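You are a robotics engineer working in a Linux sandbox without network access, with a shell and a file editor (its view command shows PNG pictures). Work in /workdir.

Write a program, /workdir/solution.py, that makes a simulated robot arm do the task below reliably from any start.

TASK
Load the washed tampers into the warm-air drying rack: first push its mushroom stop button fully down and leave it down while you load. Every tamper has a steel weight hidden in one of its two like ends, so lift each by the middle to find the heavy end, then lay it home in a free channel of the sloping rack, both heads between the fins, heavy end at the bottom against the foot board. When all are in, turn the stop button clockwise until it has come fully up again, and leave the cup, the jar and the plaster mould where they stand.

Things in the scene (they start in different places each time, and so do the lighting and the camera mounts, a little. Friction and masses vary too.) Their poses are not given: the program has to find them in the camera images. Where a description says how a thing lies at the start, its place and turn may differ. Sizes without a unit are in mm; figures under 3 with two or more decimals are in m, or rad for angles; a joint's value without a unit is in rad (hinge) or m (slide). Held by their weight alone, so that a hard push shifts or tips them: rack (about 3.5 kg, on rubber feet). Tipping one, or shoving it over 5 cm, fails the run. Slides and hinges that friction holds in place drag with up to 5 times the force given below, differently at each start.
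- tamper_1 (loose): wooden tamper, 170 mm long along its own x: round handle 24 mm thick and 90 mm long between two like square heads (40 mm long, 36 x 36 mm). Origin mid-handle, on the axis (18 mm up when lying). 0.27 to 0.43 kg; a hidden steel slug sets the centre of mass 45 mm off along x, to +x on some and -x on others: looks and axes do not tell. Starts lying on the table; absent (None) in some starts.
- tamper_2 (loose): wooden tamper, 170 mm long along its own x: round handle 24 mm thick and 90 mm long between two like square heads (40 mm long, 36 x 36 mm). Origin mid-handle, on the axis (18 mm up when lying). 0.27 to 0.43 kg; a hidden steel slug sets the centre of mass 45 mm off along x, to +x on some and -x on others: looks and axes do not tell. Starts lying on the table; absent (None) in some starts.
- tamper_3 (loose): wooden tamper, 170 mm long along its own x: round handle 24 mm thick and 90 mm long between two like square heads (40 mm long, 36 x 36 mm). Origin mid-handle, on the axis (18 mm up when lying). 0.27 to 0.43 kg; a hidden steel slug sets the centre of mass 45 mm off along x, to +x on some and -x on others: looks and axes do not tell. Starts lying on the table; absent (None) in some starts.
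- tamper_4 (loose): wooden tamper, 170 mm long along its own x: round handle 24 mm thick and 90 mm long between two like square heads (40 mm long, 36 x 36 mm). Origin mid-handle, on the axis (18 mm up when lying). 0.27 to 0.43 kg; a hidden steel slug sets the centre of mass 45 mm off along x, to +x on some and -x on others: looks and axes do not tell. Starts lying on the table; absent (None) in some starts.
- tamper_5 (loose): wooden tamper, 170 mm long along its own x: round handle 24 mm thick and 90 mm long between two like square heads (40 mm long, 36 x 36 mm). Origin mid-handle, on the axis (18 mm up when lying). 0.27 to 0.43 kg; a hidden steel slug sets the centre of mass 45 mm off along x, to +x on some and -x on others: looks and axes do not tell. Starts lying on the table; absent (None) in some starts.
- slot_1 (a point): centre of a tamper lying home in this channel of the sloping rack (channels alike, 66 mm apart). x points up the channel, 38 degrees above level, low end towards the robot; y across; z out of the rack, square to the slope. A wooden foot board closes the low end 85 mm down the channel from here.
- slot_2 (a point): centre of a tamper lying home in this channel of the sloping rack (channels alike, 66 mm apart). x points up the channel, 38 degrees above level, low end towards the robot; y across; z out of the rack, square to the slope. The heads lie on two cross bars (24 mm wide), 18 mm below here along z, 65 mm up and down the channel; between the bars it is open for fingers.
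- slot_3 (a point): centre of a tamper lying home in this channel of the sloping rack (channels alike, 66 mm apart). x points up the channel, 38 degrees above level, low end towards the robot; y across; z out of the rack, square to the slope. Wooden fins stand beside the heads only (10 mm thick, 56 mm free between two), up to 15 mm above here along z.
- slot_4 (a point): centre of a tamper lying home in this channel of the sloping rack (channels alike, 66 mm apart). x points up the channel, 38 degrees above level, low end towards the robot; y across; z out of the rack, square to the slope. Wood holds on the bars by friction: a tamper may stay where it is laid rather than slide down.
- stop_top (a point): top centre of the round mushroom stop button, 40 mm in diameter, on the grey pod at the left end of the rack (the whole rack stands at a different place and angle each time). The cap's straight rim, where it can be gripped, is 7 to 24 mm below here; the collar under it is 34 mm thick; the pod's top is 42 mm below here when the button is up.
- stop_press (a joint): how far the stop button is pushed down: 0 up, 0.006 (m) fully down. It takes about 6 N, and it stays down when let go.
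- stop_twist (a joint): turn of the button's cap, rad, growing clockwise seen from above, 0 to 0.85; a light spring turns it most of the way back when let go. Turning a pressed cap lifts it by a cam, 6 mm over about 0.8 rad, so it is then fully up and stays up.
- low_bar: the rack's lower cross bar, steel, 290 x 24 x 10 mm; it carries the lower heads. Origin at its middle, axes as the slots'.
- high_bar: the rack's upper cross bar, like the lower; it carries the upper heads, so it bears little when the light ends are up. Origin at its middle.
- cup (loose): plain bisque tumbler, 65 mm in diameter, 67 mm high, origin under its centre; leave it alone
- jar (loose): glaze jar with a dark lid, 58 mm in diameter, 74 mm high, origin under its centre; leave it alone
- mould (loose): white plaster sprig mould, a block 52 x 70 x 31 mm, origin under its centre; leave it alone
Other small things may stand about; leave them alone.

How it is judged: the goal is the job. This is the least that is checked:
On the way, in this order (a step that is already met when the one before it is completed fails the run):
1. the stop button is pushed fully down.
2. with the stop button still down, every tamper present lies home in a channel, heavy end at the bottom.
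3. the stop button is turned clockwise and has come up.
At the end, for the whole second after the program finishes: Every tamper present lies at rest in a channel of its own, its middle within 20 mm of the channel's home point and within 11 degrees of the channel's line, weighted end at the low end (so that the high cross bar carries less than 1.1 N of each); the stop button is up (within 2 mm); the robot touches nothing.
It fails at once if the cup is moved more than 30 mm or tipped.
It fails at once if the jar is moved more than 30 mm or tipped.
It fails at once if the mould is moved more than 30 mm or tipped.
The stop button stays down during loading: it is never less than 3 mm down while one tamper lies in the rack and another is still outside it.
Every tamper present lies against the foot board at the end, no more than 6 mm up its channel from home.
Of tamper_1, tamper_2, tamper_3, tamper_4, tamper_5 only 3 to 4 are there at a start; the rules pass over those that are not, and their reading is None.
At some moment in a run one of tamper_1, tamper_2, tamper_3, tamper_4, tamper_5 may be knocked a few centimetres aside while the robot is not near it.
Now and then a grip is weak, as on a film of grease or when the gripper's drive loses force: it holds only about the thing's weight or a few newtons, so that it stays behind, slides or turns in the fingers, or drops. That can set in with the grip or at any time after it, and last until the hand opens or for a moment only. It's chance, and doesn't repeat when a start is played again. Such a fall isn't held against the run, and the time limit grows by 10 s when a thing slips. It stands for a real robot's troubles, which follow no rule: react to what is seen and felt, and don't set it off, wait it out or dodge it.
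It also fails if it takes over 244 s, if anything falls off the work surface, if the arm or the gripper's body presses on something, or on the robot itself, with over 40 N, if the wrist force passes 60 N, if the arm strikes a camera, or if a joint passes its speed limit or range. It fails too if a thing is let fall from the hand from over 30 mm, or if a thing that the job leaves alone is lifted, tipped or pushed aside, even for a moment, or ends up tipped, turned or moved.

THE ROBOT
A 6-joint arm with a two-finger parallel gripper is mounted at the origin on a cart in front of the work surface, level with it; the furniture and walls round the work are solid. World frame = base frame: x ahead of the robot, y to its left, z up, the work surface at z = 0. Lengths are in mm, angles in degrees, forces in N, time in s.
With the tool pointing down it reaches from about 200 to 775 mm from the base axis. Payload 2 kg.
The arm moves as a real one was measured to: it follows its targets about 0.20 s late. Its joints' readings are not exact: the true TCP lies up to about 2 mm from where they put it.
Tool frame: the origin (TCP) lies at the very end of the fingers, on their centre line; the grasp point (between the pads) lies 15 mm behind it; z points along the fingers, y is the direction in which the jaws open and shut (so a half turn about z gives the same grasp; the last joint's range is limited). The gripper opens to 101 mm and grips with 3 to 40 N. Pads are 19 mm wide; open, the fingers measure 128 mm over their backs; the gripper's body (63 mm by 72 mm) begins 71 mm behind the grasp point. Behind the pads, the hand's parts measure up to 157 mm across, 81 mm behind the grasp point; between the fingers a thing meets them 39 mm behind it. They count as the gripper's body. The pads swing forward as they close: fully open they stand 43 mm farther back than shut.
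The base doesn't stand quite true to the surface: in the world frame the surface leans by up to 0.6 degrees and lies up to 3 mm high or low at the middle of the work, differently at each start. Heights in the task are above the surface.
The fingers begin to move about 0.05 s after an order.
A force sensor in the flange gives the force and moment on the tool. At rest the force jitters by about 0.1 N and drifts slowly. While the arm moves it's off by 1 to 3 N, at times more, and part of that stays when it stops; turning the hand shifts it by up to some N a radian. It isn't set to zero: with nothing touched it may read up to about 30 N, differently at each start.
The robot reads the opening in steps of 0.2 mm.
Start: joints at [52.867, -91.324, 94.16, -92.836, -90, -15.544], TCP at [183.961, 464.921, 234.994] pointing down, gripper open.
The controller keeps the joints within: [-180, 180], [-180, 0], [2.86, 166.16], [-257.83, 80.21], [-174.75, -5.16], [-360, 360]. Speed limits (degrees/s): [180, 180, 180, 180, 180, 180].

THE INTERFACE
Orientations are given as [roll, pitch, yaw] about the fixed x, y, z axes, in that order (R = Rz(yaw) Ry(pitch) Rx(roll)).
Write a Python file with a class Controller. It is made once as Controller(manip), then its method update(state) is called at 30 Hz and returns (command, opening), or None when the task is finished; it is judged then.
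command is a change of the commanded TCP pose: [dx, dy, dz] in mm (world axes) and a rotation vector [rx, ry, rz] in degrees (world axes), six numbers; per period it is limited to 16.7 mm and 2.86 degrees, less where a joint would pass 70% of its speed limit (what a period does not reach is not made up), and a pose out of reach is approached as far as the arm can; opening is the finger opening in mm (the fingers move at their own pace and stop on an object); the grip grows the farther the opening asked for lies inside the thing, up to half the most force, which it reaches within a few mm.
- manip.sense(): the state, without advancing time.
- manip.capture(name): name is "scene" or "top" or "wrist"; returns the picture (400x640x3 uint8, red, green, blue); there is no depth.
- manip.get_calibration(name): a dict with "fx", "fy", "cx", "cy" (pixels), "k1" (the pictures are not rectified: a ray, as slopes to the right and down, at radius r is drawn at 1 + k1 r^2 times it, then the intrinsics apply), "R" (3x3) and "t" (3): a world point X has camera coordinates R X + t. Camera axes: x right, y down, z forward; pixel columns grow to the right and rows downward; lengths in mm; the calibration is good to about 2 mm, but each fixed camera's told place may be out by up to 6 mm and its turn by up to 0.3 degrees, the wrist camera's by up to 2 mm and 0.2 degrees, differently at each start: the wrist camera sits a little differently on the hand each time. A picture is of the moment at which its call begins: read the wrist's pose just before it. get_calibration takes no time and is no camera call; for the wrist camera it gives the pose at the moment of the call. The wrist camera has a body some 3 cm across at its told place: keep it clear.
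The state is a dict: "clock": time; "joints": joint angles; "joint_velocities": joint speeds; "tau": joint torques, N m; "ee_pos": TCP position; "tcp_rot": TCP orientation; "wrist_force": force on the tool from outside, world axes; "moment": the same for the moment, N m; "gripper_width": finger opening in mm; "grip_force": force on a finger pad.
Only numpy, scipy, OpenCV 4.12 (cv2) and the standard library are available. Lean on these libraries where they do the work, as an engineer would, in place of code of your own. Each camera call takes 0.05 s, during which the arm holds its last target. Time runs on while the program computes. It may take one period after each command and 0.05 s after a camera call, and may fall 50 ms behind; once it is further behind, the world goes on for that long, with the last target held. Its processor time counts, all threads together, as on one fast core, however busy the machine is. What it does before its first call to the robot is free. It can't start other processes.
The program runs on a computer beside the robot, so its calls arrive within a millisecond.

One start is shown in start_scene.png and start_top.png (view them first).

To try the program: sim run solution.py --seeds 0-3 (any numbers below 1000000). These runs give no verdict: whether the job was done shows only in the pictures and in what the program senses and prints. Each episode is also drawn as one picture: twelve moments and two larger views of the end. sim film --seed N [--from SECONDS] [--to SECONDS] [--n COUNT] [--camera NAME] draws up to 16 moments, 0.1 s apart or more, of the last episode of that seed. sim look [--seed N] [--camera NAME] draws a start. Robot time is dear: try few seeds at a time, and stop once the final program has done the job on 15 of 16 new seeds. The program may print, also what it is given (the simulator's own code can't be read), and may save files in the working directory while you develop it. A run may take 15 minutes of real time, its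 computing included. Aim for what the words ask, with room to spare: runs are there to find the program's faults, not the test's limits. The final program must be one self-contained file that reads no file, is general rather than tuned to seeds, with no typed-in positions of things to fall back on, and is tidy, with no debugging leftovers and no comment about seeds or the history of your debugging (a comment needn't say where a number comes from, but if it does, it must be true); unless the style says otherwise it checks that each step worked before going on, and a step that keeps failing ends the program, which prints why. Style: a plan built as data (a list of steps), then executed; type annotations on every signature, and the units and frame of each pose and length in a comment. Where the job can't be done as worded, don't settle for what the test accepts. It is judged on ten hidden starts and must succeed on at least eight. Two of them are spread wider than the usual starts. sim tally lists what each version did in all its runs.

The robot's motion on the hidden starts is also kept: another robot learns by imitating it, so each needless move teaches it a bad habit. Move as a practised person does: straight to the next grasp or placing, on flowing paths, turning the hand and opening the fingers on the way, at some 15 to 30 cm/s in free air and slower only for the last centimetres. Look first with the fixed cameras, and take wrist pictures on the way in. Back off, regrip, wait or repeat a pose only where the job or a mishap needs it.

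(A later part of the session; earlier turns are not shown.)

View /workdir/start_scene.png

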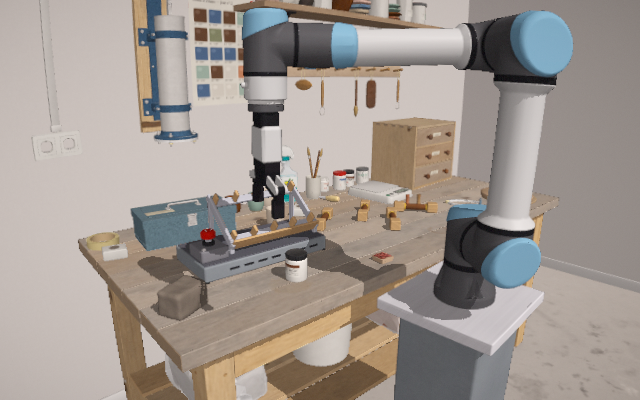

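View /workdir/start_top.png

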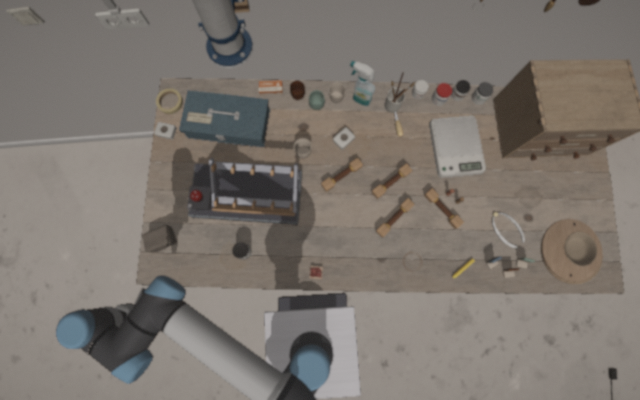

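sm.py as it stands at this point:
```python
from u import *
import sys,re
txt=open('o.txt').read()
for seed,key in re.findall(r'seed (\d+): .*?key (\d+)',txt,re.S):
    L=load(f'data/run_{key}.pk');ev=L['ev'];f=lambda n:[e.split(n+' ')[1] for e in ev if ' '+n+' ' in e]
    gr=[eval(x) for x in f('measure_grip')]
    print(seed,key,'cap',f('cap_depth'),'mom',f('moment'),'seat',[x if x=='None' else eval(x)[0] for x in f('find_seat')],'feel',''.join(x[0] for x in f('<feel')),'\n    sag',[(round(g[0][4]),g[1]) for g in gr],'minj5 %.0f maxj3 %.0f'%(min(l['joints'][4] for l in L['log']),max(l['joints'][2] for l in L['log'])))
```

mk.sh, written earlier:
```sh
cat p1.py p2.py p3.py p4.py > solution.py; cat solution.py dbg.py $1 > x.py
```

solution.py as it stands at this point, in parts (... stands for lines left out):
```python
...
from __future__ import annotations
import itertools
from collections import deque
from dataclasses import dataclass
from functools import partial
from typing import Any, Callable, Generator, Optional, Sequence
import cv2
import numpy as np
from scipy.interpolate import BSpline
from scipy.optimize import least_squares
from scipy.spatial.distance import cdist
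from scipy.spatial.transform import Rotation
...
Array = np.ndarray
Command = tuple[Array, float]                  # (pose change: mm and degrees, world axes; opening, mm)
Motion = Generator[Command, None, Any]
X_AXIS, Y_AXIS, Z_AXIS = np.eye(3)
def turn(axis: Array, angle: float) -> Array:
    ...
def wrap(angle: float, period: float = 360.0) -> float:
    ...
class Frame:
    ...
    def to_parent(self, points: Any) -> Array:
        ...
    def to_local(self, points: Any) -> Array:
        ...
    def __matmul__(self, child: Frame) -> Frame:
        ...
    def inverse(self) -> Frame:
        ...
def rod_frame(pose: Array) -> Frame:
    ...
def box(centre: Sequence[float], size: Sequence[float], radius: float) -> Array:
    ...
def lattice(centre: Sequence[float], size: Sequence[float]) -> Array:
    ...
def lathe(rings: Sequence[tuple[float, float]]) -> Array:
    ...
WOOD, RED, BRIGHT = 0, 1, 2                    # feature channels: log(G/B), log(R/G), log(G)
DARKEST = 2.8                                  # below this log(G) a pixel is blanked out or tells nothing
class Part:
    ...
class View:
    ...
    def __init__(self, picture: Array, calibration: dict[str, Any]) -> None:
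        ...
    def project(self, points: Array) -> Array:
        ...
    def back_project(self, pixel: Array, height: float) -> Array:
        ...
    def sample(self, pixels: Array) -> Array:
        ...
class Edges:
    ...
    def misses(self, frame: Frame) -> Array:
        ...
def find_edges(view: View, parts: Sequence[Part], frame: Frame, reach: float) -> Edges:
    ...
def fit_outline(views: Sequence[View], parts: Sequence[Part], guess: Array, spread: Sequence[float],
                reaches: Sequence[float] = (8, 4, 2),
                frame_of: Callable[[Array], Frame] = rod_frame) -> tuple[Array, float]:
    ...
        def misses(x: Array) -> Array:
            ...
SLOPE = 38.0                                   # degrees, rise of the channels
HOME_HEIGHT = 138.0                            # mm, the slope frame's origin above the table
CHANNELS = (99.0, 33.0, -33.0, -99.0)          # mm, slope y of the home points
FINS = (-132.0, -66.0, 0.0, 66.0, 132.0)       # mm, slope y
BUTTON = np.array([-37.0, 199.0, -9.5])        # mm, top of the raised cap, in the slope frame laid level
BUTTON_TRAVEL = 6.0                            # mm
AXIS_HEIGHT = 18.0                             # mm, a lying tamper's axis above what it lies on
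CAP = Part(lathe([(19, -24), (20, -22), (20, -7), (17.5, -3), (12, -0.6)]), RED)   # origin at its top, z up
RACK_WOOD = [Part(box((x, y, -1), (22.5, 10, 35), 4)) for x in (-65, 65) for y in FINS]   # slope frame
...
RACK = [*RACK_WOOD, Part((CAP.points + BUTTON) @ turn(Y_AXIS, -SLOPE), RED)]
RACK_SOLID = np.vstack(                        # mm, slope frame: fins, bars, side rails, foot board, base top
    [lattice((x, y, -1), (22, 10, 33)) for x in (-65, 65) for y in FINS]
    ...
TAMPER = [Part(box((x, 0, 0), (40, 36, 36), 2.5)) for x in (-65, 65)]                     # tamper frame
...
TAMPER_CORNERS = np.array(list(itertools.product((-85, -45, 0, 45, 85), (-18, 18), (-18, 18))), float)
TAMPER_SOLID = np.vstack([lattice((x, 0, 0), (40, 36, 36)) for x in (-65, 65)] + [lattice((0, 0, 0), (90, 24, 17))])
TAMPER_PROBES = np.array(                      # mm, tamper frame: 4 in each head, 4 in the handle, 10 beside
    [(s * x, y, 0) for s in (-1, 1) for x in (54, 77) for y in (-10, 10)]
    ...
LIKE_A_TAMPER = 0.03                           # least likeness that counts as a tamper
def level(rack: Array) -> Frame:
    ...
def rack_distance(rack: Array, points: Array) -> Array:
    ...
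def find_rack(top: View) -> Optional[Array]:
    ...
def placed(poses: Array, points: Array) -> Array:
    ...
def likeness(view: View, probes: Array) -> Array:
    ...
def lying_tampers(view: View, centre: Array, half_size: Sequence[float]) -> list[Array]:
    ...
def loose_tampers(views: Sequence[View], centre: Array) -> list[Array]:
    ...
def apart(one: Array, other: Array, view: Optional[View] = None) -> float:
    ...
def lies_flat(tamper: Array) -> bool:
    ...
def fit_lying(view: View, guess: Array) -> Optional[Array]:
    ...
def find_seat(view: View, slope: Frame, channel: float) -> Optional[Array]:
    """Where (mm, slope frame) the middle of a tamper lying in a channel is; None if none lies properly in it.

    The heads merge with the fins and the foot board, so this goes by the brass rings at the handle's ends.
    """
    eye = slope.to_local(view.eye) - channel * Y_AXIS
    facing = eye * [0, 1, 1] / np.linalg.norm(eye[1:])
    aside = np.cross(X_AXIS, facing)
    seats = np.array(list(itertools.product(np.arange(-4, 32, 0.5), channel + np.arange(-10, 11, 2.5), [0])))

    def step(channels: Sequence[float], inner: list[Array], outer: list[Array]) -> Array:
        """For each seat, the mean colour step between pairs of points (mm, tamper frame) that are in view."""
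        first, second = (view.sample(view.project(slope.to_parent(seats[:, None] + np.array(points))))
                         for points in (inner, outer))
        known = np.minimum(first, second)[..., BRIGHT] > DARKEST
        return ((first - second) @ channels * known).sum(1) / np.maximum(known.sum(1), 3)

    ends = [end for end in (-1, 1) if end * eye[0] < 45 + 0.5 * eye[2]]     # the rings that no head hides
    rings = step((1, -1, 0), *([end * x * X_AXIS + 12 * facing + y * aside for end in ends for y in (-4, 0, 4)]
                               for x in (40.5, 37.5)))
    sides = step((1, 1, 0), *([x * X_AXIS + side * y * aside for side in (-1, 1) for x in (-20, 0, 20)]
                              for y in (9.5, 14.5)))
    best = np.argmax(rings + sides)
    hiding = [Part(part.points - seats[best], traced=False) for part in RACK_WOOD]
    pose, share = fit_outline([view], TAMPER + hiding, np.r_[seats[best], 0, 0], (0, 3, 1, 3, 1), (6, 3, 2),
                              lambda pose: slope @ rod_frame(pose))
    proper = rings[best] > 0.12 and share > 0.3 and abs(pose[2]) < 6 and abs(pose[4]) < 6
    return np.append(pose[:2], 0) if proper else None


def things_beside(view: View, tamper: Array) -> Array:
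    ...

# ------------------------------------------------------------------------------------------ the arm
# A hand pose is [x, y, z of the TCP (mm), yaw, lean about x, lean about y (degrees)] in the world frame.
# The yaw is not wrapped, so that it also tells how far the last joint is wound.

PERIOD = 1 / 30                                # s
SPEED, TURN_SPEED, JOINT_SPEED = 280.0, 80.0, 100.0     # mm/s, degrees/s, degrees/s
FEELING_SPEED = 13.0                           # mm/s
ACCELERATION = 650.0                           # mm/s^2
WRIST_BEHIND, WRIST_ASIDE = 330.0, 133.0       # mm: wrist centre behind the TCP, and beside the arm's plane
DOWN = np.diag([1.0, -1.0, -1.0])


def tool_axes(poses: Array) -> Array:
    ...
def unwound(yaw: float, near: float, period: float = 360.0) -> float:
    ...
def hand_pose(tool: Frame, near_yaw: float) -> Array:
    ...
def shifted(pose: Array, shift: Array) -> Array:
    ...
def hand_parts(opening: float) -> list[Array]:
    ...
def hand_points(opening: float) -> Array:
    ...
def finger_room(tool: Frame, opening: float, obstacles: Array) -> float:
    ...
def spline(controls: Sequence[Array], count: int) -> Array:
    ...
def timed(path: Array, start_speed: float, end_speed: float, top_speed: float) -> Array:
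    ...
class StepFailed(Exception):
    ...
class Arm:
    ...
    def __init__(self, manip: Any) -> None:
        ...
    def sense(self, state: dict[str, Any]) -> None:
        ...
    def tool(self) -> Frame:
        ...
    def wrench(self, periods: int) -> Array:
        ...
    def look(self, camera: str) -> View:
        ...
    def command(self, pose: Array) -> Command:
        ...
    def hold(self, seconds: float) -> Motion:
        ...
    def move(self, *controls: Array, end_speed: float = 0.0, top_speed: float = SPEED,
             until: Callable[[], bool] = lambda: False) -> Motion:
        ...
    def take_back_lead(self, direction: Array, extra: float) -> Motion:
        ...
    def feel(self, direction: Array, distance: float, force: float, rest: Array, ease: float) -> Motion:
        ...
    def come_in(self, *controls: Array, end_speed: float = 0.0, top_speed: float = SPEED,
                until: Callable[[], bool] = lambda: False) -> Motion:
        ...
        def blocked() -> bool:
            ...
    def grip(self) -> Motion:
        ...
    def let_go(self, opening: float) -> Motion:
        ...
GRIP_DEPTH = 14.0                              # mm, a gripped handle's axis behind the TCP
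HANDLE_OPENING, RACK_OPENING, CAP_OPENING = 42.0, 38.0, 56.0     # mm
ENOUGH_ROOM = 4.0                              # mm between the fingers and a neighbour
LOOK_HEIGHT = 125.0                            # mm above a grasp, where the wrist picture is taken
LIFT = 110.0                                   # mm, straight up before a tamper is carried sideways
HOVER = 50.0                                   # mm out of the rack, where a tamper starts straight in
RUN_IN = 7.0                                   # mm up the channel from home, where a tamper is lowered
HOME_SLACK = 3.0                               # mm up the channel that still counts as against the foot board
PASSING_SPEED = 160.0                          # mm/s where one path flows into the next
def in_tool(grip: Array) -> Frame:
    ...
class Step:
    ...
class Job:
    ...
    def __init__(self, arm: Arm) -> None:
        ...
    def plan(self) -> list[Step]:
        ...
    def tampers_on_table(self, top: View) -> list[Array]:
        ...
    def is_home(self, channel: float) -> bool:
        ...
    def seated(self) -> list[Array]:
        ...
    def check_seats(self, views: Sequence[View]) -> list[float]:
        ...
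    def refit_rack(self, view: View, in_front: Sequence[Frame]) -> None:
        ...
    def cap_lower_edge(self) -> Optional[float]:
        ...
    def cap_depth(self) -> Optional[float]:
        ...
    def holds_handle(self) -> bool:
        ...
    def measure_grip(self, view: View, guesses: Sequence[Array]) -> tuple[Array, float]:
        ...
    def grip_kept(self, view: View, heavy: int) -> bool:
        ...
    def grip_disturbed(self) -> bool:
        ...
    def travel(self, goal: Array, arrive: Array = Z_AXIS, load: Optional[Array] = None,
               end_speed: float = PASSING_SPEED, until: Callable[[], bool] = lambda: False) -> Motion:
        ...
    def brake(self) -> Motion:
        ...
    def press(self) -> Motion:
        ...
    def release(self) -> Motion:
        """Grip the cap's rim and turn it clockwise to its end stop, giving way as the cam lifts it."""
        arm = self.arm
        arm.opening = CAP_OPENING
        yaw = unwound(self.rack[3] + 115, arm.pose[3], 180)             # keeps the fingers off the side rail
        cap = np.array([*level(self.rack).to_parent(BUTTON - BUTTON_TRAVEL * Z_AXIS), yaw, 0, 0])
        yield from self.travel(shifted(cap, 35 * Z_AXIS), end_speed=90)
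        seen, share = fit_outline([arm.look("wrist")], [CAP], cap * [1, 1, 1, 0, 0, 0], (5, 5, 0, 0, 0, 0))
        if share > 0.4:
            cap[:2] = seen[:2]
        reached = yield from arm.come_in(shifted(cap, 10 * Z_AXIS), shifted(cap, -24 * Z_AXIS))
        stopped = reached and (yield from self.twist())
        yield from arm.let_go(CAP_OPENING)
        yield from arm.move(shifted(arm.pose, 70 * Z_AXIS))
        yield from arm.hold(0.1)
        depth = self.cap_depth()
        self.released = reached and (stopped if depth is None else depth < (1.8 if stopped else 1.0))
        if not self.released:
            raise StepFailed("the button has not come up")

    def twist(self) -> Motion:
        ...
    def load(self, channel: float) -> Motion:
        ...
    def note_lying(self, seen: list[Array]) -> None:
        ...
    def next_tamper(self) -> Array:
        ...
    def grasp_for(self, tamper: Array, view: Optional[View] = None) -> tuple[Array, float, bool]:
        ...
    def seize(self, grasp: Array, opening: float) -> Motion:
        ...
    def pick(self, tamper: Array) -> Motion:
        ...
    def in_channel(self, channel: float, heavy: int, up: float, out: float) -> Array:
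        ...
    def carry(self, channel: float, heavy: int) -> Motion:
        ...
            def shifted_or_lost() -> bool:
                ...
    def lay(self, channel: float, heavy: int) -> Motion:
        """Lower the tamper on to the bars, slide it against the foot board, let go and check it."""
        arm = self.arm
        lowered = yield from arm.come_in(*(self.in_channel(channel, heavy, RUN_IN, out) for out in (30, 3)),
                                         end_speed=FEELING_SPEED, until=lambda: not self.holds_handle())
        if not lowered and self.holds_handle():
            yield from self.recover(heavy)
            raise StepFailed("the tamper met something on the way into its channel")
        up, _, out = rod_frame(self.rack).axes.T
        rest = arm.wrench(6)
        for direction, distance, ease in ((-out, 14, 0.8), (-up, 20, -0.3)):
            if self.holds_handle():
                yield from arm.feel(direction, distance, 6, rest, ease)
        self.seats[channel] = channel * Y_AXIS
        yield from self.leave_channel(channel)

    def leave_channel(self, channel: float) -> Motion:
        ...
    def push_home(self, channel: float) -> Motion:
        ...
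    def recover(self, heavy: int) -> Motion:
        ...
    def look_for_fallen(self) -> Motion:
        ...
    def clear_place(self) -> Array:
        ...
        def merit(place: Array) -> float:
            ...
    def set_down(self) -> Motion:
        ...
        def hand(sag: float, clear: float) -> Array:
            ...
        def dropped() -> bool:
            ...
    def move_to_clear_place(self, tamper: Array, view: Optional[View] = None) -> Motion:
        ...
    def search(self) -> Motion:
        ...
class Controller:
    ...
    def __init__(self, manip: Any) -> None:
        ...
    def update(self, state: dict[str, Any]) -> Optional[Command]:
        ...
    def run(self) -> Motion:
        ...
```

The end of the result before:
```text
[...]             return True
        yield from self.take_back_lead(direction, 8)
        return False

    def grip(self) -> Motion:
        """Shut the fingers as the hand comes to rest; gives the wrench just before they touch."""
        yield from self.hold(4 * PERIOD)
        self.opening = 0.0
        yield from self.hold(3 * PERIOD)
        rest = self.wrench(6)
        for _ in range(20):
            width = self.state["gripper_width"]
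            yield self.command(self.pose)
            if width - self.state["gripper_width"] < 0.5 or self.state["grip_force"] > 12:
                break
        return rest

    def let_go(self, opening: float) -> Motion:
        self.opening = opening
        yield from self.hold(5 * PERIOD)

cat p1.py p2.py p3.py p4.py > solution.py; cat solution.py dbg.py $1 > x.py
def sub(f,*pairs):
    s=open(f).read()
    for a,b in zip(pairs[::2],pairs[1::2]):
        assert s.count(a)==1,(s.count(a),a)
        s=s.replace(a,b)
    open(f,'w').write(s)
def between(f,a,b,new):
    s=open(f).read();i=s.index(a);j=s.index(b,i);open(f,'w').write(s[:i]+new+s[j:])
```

```bash
cd /workdir; sed -n 268,320p p4.py; cat t17.py dbg.py; sim tally | tail -20
```

```text
        hidden = [pose for pose in self.lying if all(apart(pose, other) > 40 for other in seen)]
        self.lying = seen + hidden[:max(0, self.count - len(self.seats) - len(seen))]

    def next_tamper(self) -> Array:
        """Look over the table anew and choose the nearest tamper that leaves room for the fingers."""
        self.note_lying(self.tampers_on_table(self.top or self.arm.look("top")))
        self.top = None
        if not self.lying:
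            self.lost_near = self.haunts[0]
            self.haunts.rotate(-1)
            raise StepFailed("no tamper is to be seen on the table")
        nearest = sorted(self.lying, key=lambda pose: np.linalg.norm(pose[:2] - self.arm.pose[:2]))
        return next((pose for pose in nearest if self.grasp_for(pose)[2]), nearest[0])

    def grasp_for(self, tamper: Array, view: Optional[View] = None) -> tuple[Array, float, bool]:
        """Hand pose and opening (mm) that clear the neighbours, and whether it is a plain, square grasp.

        With a wrist picture of a lying tamper, other things beside it are kept clear of too.
        """
        others = [pose for pose in self.lying + self.seated() if apart(pose, tamper) > 25]
        obstacles = np.vstack([rod_frame(self.rack).to_parent(RACK_SOLID),
                               *(rod_frame(pose).to_parent(TAMPER_SOLID) for pose in others)])
        if view:
            obstacles = np.vstack([obstacles, things_beside(view, tamper)])
        obstacles = obstacles[np.linalg.norm(obstacles - tamper[:3], axis=1) < 230]
        flat = lies_flat(tamper)
        frame = rod_frame(tamper * [1, 1, 1, 1, not flat])
        upright = 0 if flat else np.clip(tamper[4], -25, 25)
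        first = 0 if abs(wrap(tamper[3] - self.arm.pose[3])) < 90 else 180
        best = (-np.inf, self.arm.pose, 0.0, False)
        for roll, along, flip, opening in itertools.product(
                (0, 20, -20), (0, 10, -10, 22, -22), (first, first + 180), (HANDLE_OPENING, 33.0)):
            plain = flat and roll == 0 and abs(along) <= 10
            cost = 0.1 * (abs(roll) + abs(along)) + (flip != first) + 0.5 * (opening < HANDLE_OPENING) + 2 * (not plain)
            if ENOUGH_ROOM - cost > best[0]:
                axes = frame.axes @ turn(X_AXIS, roll) @ turn(Y_AXIS, upright) @ turn(Z_AXIS, flip) @ DOWN
                depth = GRIP_DEPTH if flat and not roll else 10.0
                tool = Frame(axes, frame.to_parent([along, 0, 0]) + depth * axes[:, 2])
                merit = min(finger_room(tool, opening, obstacles), ENOUGH_ROOM) - cost
                if merit > best[0]:
                    best = (merit, hand_pose(tool, self.arm.pose[3]), opening, plain)
        return best[1:]

    def seize(self, grasp: Array, opening: float) -> Motion:
        """Come in along the fingers to the hand pose `grasp` and shut them; gives the wrench at rest."""
        arm = self.arm
        arm.opening = opening
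        back = -tool_axes(grasp)[:, 2]
        if not (yield from arm.come_in(shifted(grasp, 85 * back), shifted(grasp, 50 * back), grasp, top_speed=200)):
            yield from arm.move(shifted(grasp, LOOK_HEIGHT * back))
            self.lost_near = grasp[:3]
            raise StepFailed("the fingers met something on the way in")
        rest = yield from arm.grip()
exec(open('lib.py').read())
import glob
I=[]
for f in sorted(glob.glob('data/run_*.pk')):
    L=load(f);ev=L['ev'];ix=[i for i,e in enumerate(ev) if '>twist' in e]
    if not ix: continue
    i=ix[0];t0=float(ev[i].split()[0]);t1=float(ev[i+1].split()[0]);lg=[l for l in L['log'] if t0<l['clock']<t1];F=np.array([l['wrist_force'] for l in lg]);F-=F[3]
    rk=np.array(eval([e for e in ev[:i] if '38.0]' in e][-1].split(' ',2)[2])[0]);r0=np.array(eval([e for e in ev if '38.0]' in e][2].split(' ',2)[2])[0])
    ax=tool_axes(lg[0]['p']);d=lambda p:((p[:3]-lg[0]['p'][:3])@ax).round(1)
    print(f,ev[i-1][-5:],'yaw',round(lg[0]['p'][3]),'end',d(lg[-1]['p'])[:2],'rack',d(level(rk).to_parent(BUTTON)),'first',d(level(r0).to_parent(BUTTON)),'F',(F[:18]@ax)[np.linalg.norm(F[:18],axis=1).argmax()].round())
    if '9285' in f or '1896' in f or '7921' in f:
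        p=pic(L,float(ev[i-1].split()[0]));v=view(p);im=cv2.resize(p[0][...,::-1],None,fx=3,fy=3);draw(v,im,[CAP],rod_frame(np.array(eval(ev[i-1].split(' ',2)[2])[0])),3);I.append(im[100:900,650:1290])
cv2.imwrite('m2.png',np.hstack(I))

import pickle, time, functools
LOG={'log':[],'pics':[],'ev':[]}
class Spy:
    def __init__(s,m): s.m=m
    def sense(s): return s.m.sense()
    def get_calibration(s,n): return s.m.get_calibration(n)
    def capture(s,n):
        st=s.m.sense();c=s.m.get_calibration(n);im=s.m.capture(n);LOG['pics'].append((im,c,st,n));return im
def fmt(r):
    if isinstance(r,(tuple,list)): return '('+', '.join(map(fmt,r))+')'
    if isinstance(r,np.ndarray): return str(r.round(1).tolist())
    return '%.2f'%r if isinstance(r,float) else str(r)
def ev(*a): LOG['ev'].append('%.1f '%(LOG['log'][-1]['clock'] if LOG['log'] else 0)+' '.join(map(fmt,a)))
def spy(c,n,gen=False):
    f=getattr(c,n) if c else globals()[n]
    def w(*a,**k):
        r=f(*a,**k);ev(n,r);return r
    def g(*a,**k):
        ev('>'+n);r=yield from f(*a,**k);ev('<'+n,r);return r
    if c: setattr(c,n,g if gen else w)
    else: globals()[n]=w
for n in ('cap_depth','measure_grip','next_tamper'): spy(Job,n)
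for n in ('press','release','pick','carry','lay','recover','set_down','search','move_to_clear_place'): spy(Job,n,True)
spy(Arm,'feel',True);spy(Job,'twist',True);spy(Job,'cap_lower_edge');spy(None,'fit_outline');spy(None,'loose_tampers');spy(None,'find_rack');spy(None,'find_seat');spy(Job,'push_home',True);spy(Job,'look_for_fallen',True)
_gk=Job.grip_kept
def gk(s,v,h):
    import sys
    m=sys._getframe(1).f_locals.get('moment')
    if m is not None: ev('moment',round(m))
    return _gk(s,v,h)
Job.grip_kept=gk
_C=Controller
class Controller(_C):
    def __init__(s,m): super().__init__(Spy(m)); s.key=None; import atexit; atexit.register(s.dump)
    def dump(s): pickle.dump(LOG,open('/workdir/data/run_%s.pk'%s.key,'wb'))
    def update(s,st):
        LOG['log'].append(dict(st,p=s.arm.pose.copy(),o=s.arm.opening))
        if s.key is None: s.key='%d'%(abs(st['wrist_force'][0])*1000); print('key',s.key)
        t=time.process_time()
        try: r=super().update(st)
        except Exception: s.dump(); raise
        LOG['log'][-1]['cpu']=time.process_time()-t
        if r is None: s.dump()
        return r if r is None or 'HACK' not in globals() else HACK(s,st,r)
version 1, snap.py: 1 runs, on seeds 0; peak wrist force 0 N, highest fall 0 mm, largest shift of a thing to be left alone 0 mm
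version 2, e1.py: 1 runs, on seeds 0; peak wrist force 1 N, highest fall 0 mm, largest shift of a thing to be left alone 0 mm
version 3, snap.py: 11 runs, on seeds 1-11; peak wrist force 0 N, highest fall 0 mm, largest shift of a thing to be left alone 0 mm
version 4, x.py: 1 runs, on seeds 0; peak wrist force 32 N, highest fall 0 mm, largest shift of a thing to be left alone 0 mm
version 5, x.py: 1 runs, on seeds 0; peak wrist force 29 N, highest fall 0 mm, largest shift of a thing to be left alone 0 mm
version 6, x.py: 4 runs, on seeds 0-3; peak wrist force 30 N, highest fall 0 mm, largest shift of a thing to be left alone 0 mm
version 7, x.py: 8 runs, on seeds 4-11; peak wrist force 32 N, highest fall 0 mm, largest shift of a thing to be left alone 0 mm
version 8, x.py: 4 runs, on seeds 4-7; peak wrist force 25 N, highest fall 149 mm, largest shift of a thing to be left alone 44 mm
version 9, x.py: 6 runs, on seeds 4-7,9-10; peak wrist force 26 N, highest fall 636 mm, largest shift of a thing to be left alone 0 mm
version 10, x.py: 6 runs, on seeds 1,4-7,10; peak wrist force 34 N, highest fall 99 mm, largest shift of a thing to be left alone 7 mm
version 11, x.py: 6 runs, on seeds 1,10,100-103; peak wrist force 39 N, highest fall 108 mm, largest shift of a thing to be left alone 0 mm
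The program as it stands hasn't run.
```

```bash
cd /workdir; python3 - <<'E'
exec(open('ed.py').read())
sub('p2.py',"""    proper = rings[best] > 0.12 and share > 0.3 and abs(pose[2]) < 6 and abs(pose[4]) < 6
""","""    enough = 0.1 + 0.23 * facing[2] ** 4           # seen from the side, less of the outline stands out
    proper = rings[best] > 0.12 and share > enough and abs(pose[2]) < 6 and abs(pose[4]) < 6
""")
sub('p4.py',"for out in (30, 3))","for out in (30, 5))","(-out, 14, 0.8)","(-out, 16, 0.8)",
"""        if share > 0.4:
            cap[:2]""","""        if share > 0.15 and np.linalg.norm(seen[:2] - cap[:2]) < 8:
            cap[:2]""")
sub('p3.py',"FEELING_SPEED = 13.0 ","FEELING_SPEED = 11.0 ")
E
sh mk.sh; awk 'length>120' solution.py; rm -f data/run_9285.pk data/run_1896.pk data/run_7921.pk; sim run x.py --seeds 100,102,103 | tee o.txt; python3 sm.py; python3 t17.py | tail -20
```

```text
seed 100: ran (49.56 s, 0.11 s of it while the program computed)
  peaks (forces smoothed over 0.04 s; joint_speed as a share of its limit): {'wrist_N': 33.02, 'joint_speed': 0.51}
  printed:
    key 9285
    all tampers are loaded and the stop button is up
seed 102: ran (37.19 s, 0.12 s of it while the program computed)
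  peaks (forces smoothed over 0.04 s; joint_speed as a share of its limit): {'wrist_N': 27.4, 'joint_speed': 0.49}
  printed:
    key 7921
    all tampers are loaded and the stop button is up
seed 103: ran (49.22 s)
  peaks (forces smoothed over 0.04 s; joint_speed as a share of its limit): {'wrist_N': 29.22, 'joint_speed': 0.52}
  printed:
    key 1896
    all tampers are loaded and the stop button is up
seed 100 drawn, picture: /workdir/pics/film_52_100.png
seed 102 drawn, picture: /workdir/pics/film_52_102.png
seed 103 drawn, picture: /workdir/pics/film_52_103.png
3 run
100 9285 cap ['7.47', '0.33'] mom ['177', '-173', '150', '-172'] seat [-1.0, 1.0, 1.0, -1.0, -1.0, -0.5, 1.0, 1.0, 0.5, 0.0] feel TTTTTTTT 
    sag [(1, 0.77), (1, 0.79), (-5, 0.85), (-7, 0.7), (1, 0.73), (1, 0.9), (-4, 0.87), (-5, 0.69)] minj5 -101 maxj3 145
102 7921 cap ['7.95', '0.41'] mom ['167', '131', '147'] seat [-1.0, -0.5, 0.0, -0.5, -1.0, 0.0] feel TTTTTT 
    sag [(0, 0.72), (0, 0.81), (-2, 0.81), (-3, 0.79), (-4, 0.75), (-6, 0.79)] minj5 -96 maxj3 138
103 1896 cap ['7.65', '-0.14'] mom ['184', '-141', '108', '-163'] seat [-1.0, 0.5, 0.5, -0.5, -1.0, 0.0, 0.5, 0.5, 0.5, 0.0] feel TTTTTTTT 
    sag [(6, 0.73), (6, 0.76), (-5, 0.88), (-5, 0.75), (-1, 0.77), (0, 0.73), (-9, 0.86), (-8, 0.77)] minj5 -93 maxj3 135
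data/run_1633.pk 0.46) yaw 109 end [-1.1  1. ] rack [ -1.1   2.8 -30. ] first [ -1.7  -3.3 -30. ] F [ -0. -19. -21.]
data/run_1896.pk 0.40) yaw 122 end [-0.3 -1.3] rack [ -0.7   1.8 -30. ] first [ -1.8  -5.2 -28.8] F [  0. -26. -27.]
data/run_2162.pk 0.60) yaw -72 end [ 0.9 -1.1] rack [  0.2  -1.3 -30. ] first [  0.6   1.3 -29.3] F [  1.   3. -14.]
data/run_218.pk 0.31) yaw -59 end [-0.9  0.7] rack [ -0.1   0.2 -30. ] first [  0.2   3.4 -29.1] F [  1.  20. -22.]
data/run_2683.pk 0.48) yaw 106 end [ 2.6 -0.3] rack [ -1.6   4.2 -30. ] first [  2.1  -2.1 -27.9] F [  0.   3. -10.]
data/run_308.pk 0.40) yaw -75 end [ 0.6 -1. ] rack [  2.3  -1.4 -30. ] first [  2.8   2.8 -30. ] F [ -0.   2. -12.]
data/run_3648.pk 0.52) yaw -244 end [0.3 0.6] rack [ -0.7   1.6 -30. ] first [ -1.2  -2.6 -28.6] F [ -0.  -6. -15.]
data/run_3865.pk 0.42) yaw -68 end [-0.5  1.7] rack [  0.2  -0.7 -29.7] first [ -0.1   2.1 -29.5] F [  1.   4. -14.]
data/run_3943.pk 0.31) yaw 121 end [-1.4 -3.6] rack [ -0.1   0.1 -30. ] first [ -1.5  -2.6 -29.5] F [  1. -17. -16.]
data/run_4095.pk 0.50) yaw 103 end [ 0.9 -1.1] rack [ -0.    3.2 -30. ] first [ -0.2  -2.9 -29.4] F [ -2. -11. -17.]
data/run_6003.pk 0.44) yaw -256 end [ 0. -3.] rack [  0.3   1.3 -30. ] first [ -1.   -5.4 -28.3] F [ -0. -26. -27.]
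data/run_7921.pk 0.50) yaw -70 end [-0.7  0.1] rack [ -0.4  -2.6 -29.7] first [ -1.3   1.5 -27.9] F [  0.  13. -20.]
data/run_8325.pk 0.29) yaw -243 end [-1.4  2.6] rack [  0.   -0.2 -30. ] first [  0.3  -5.2 -28.6] F [ -0. -14. -19.]
data/run_9227.pk 0.50) yaw 105 end [-0.7 -1.2] rack [ -0.6   2.3 -30. ] first [  0.4  -1.5 -30.1] F [ -1.  -6. -14.]
data/run_9285.pk 0.52) yaw -244 end [0.1 1.2] rack [ -1.   3. -30.] first [ -1.4  -2.5 -28. ] F [ -0. -15. -24.]
```

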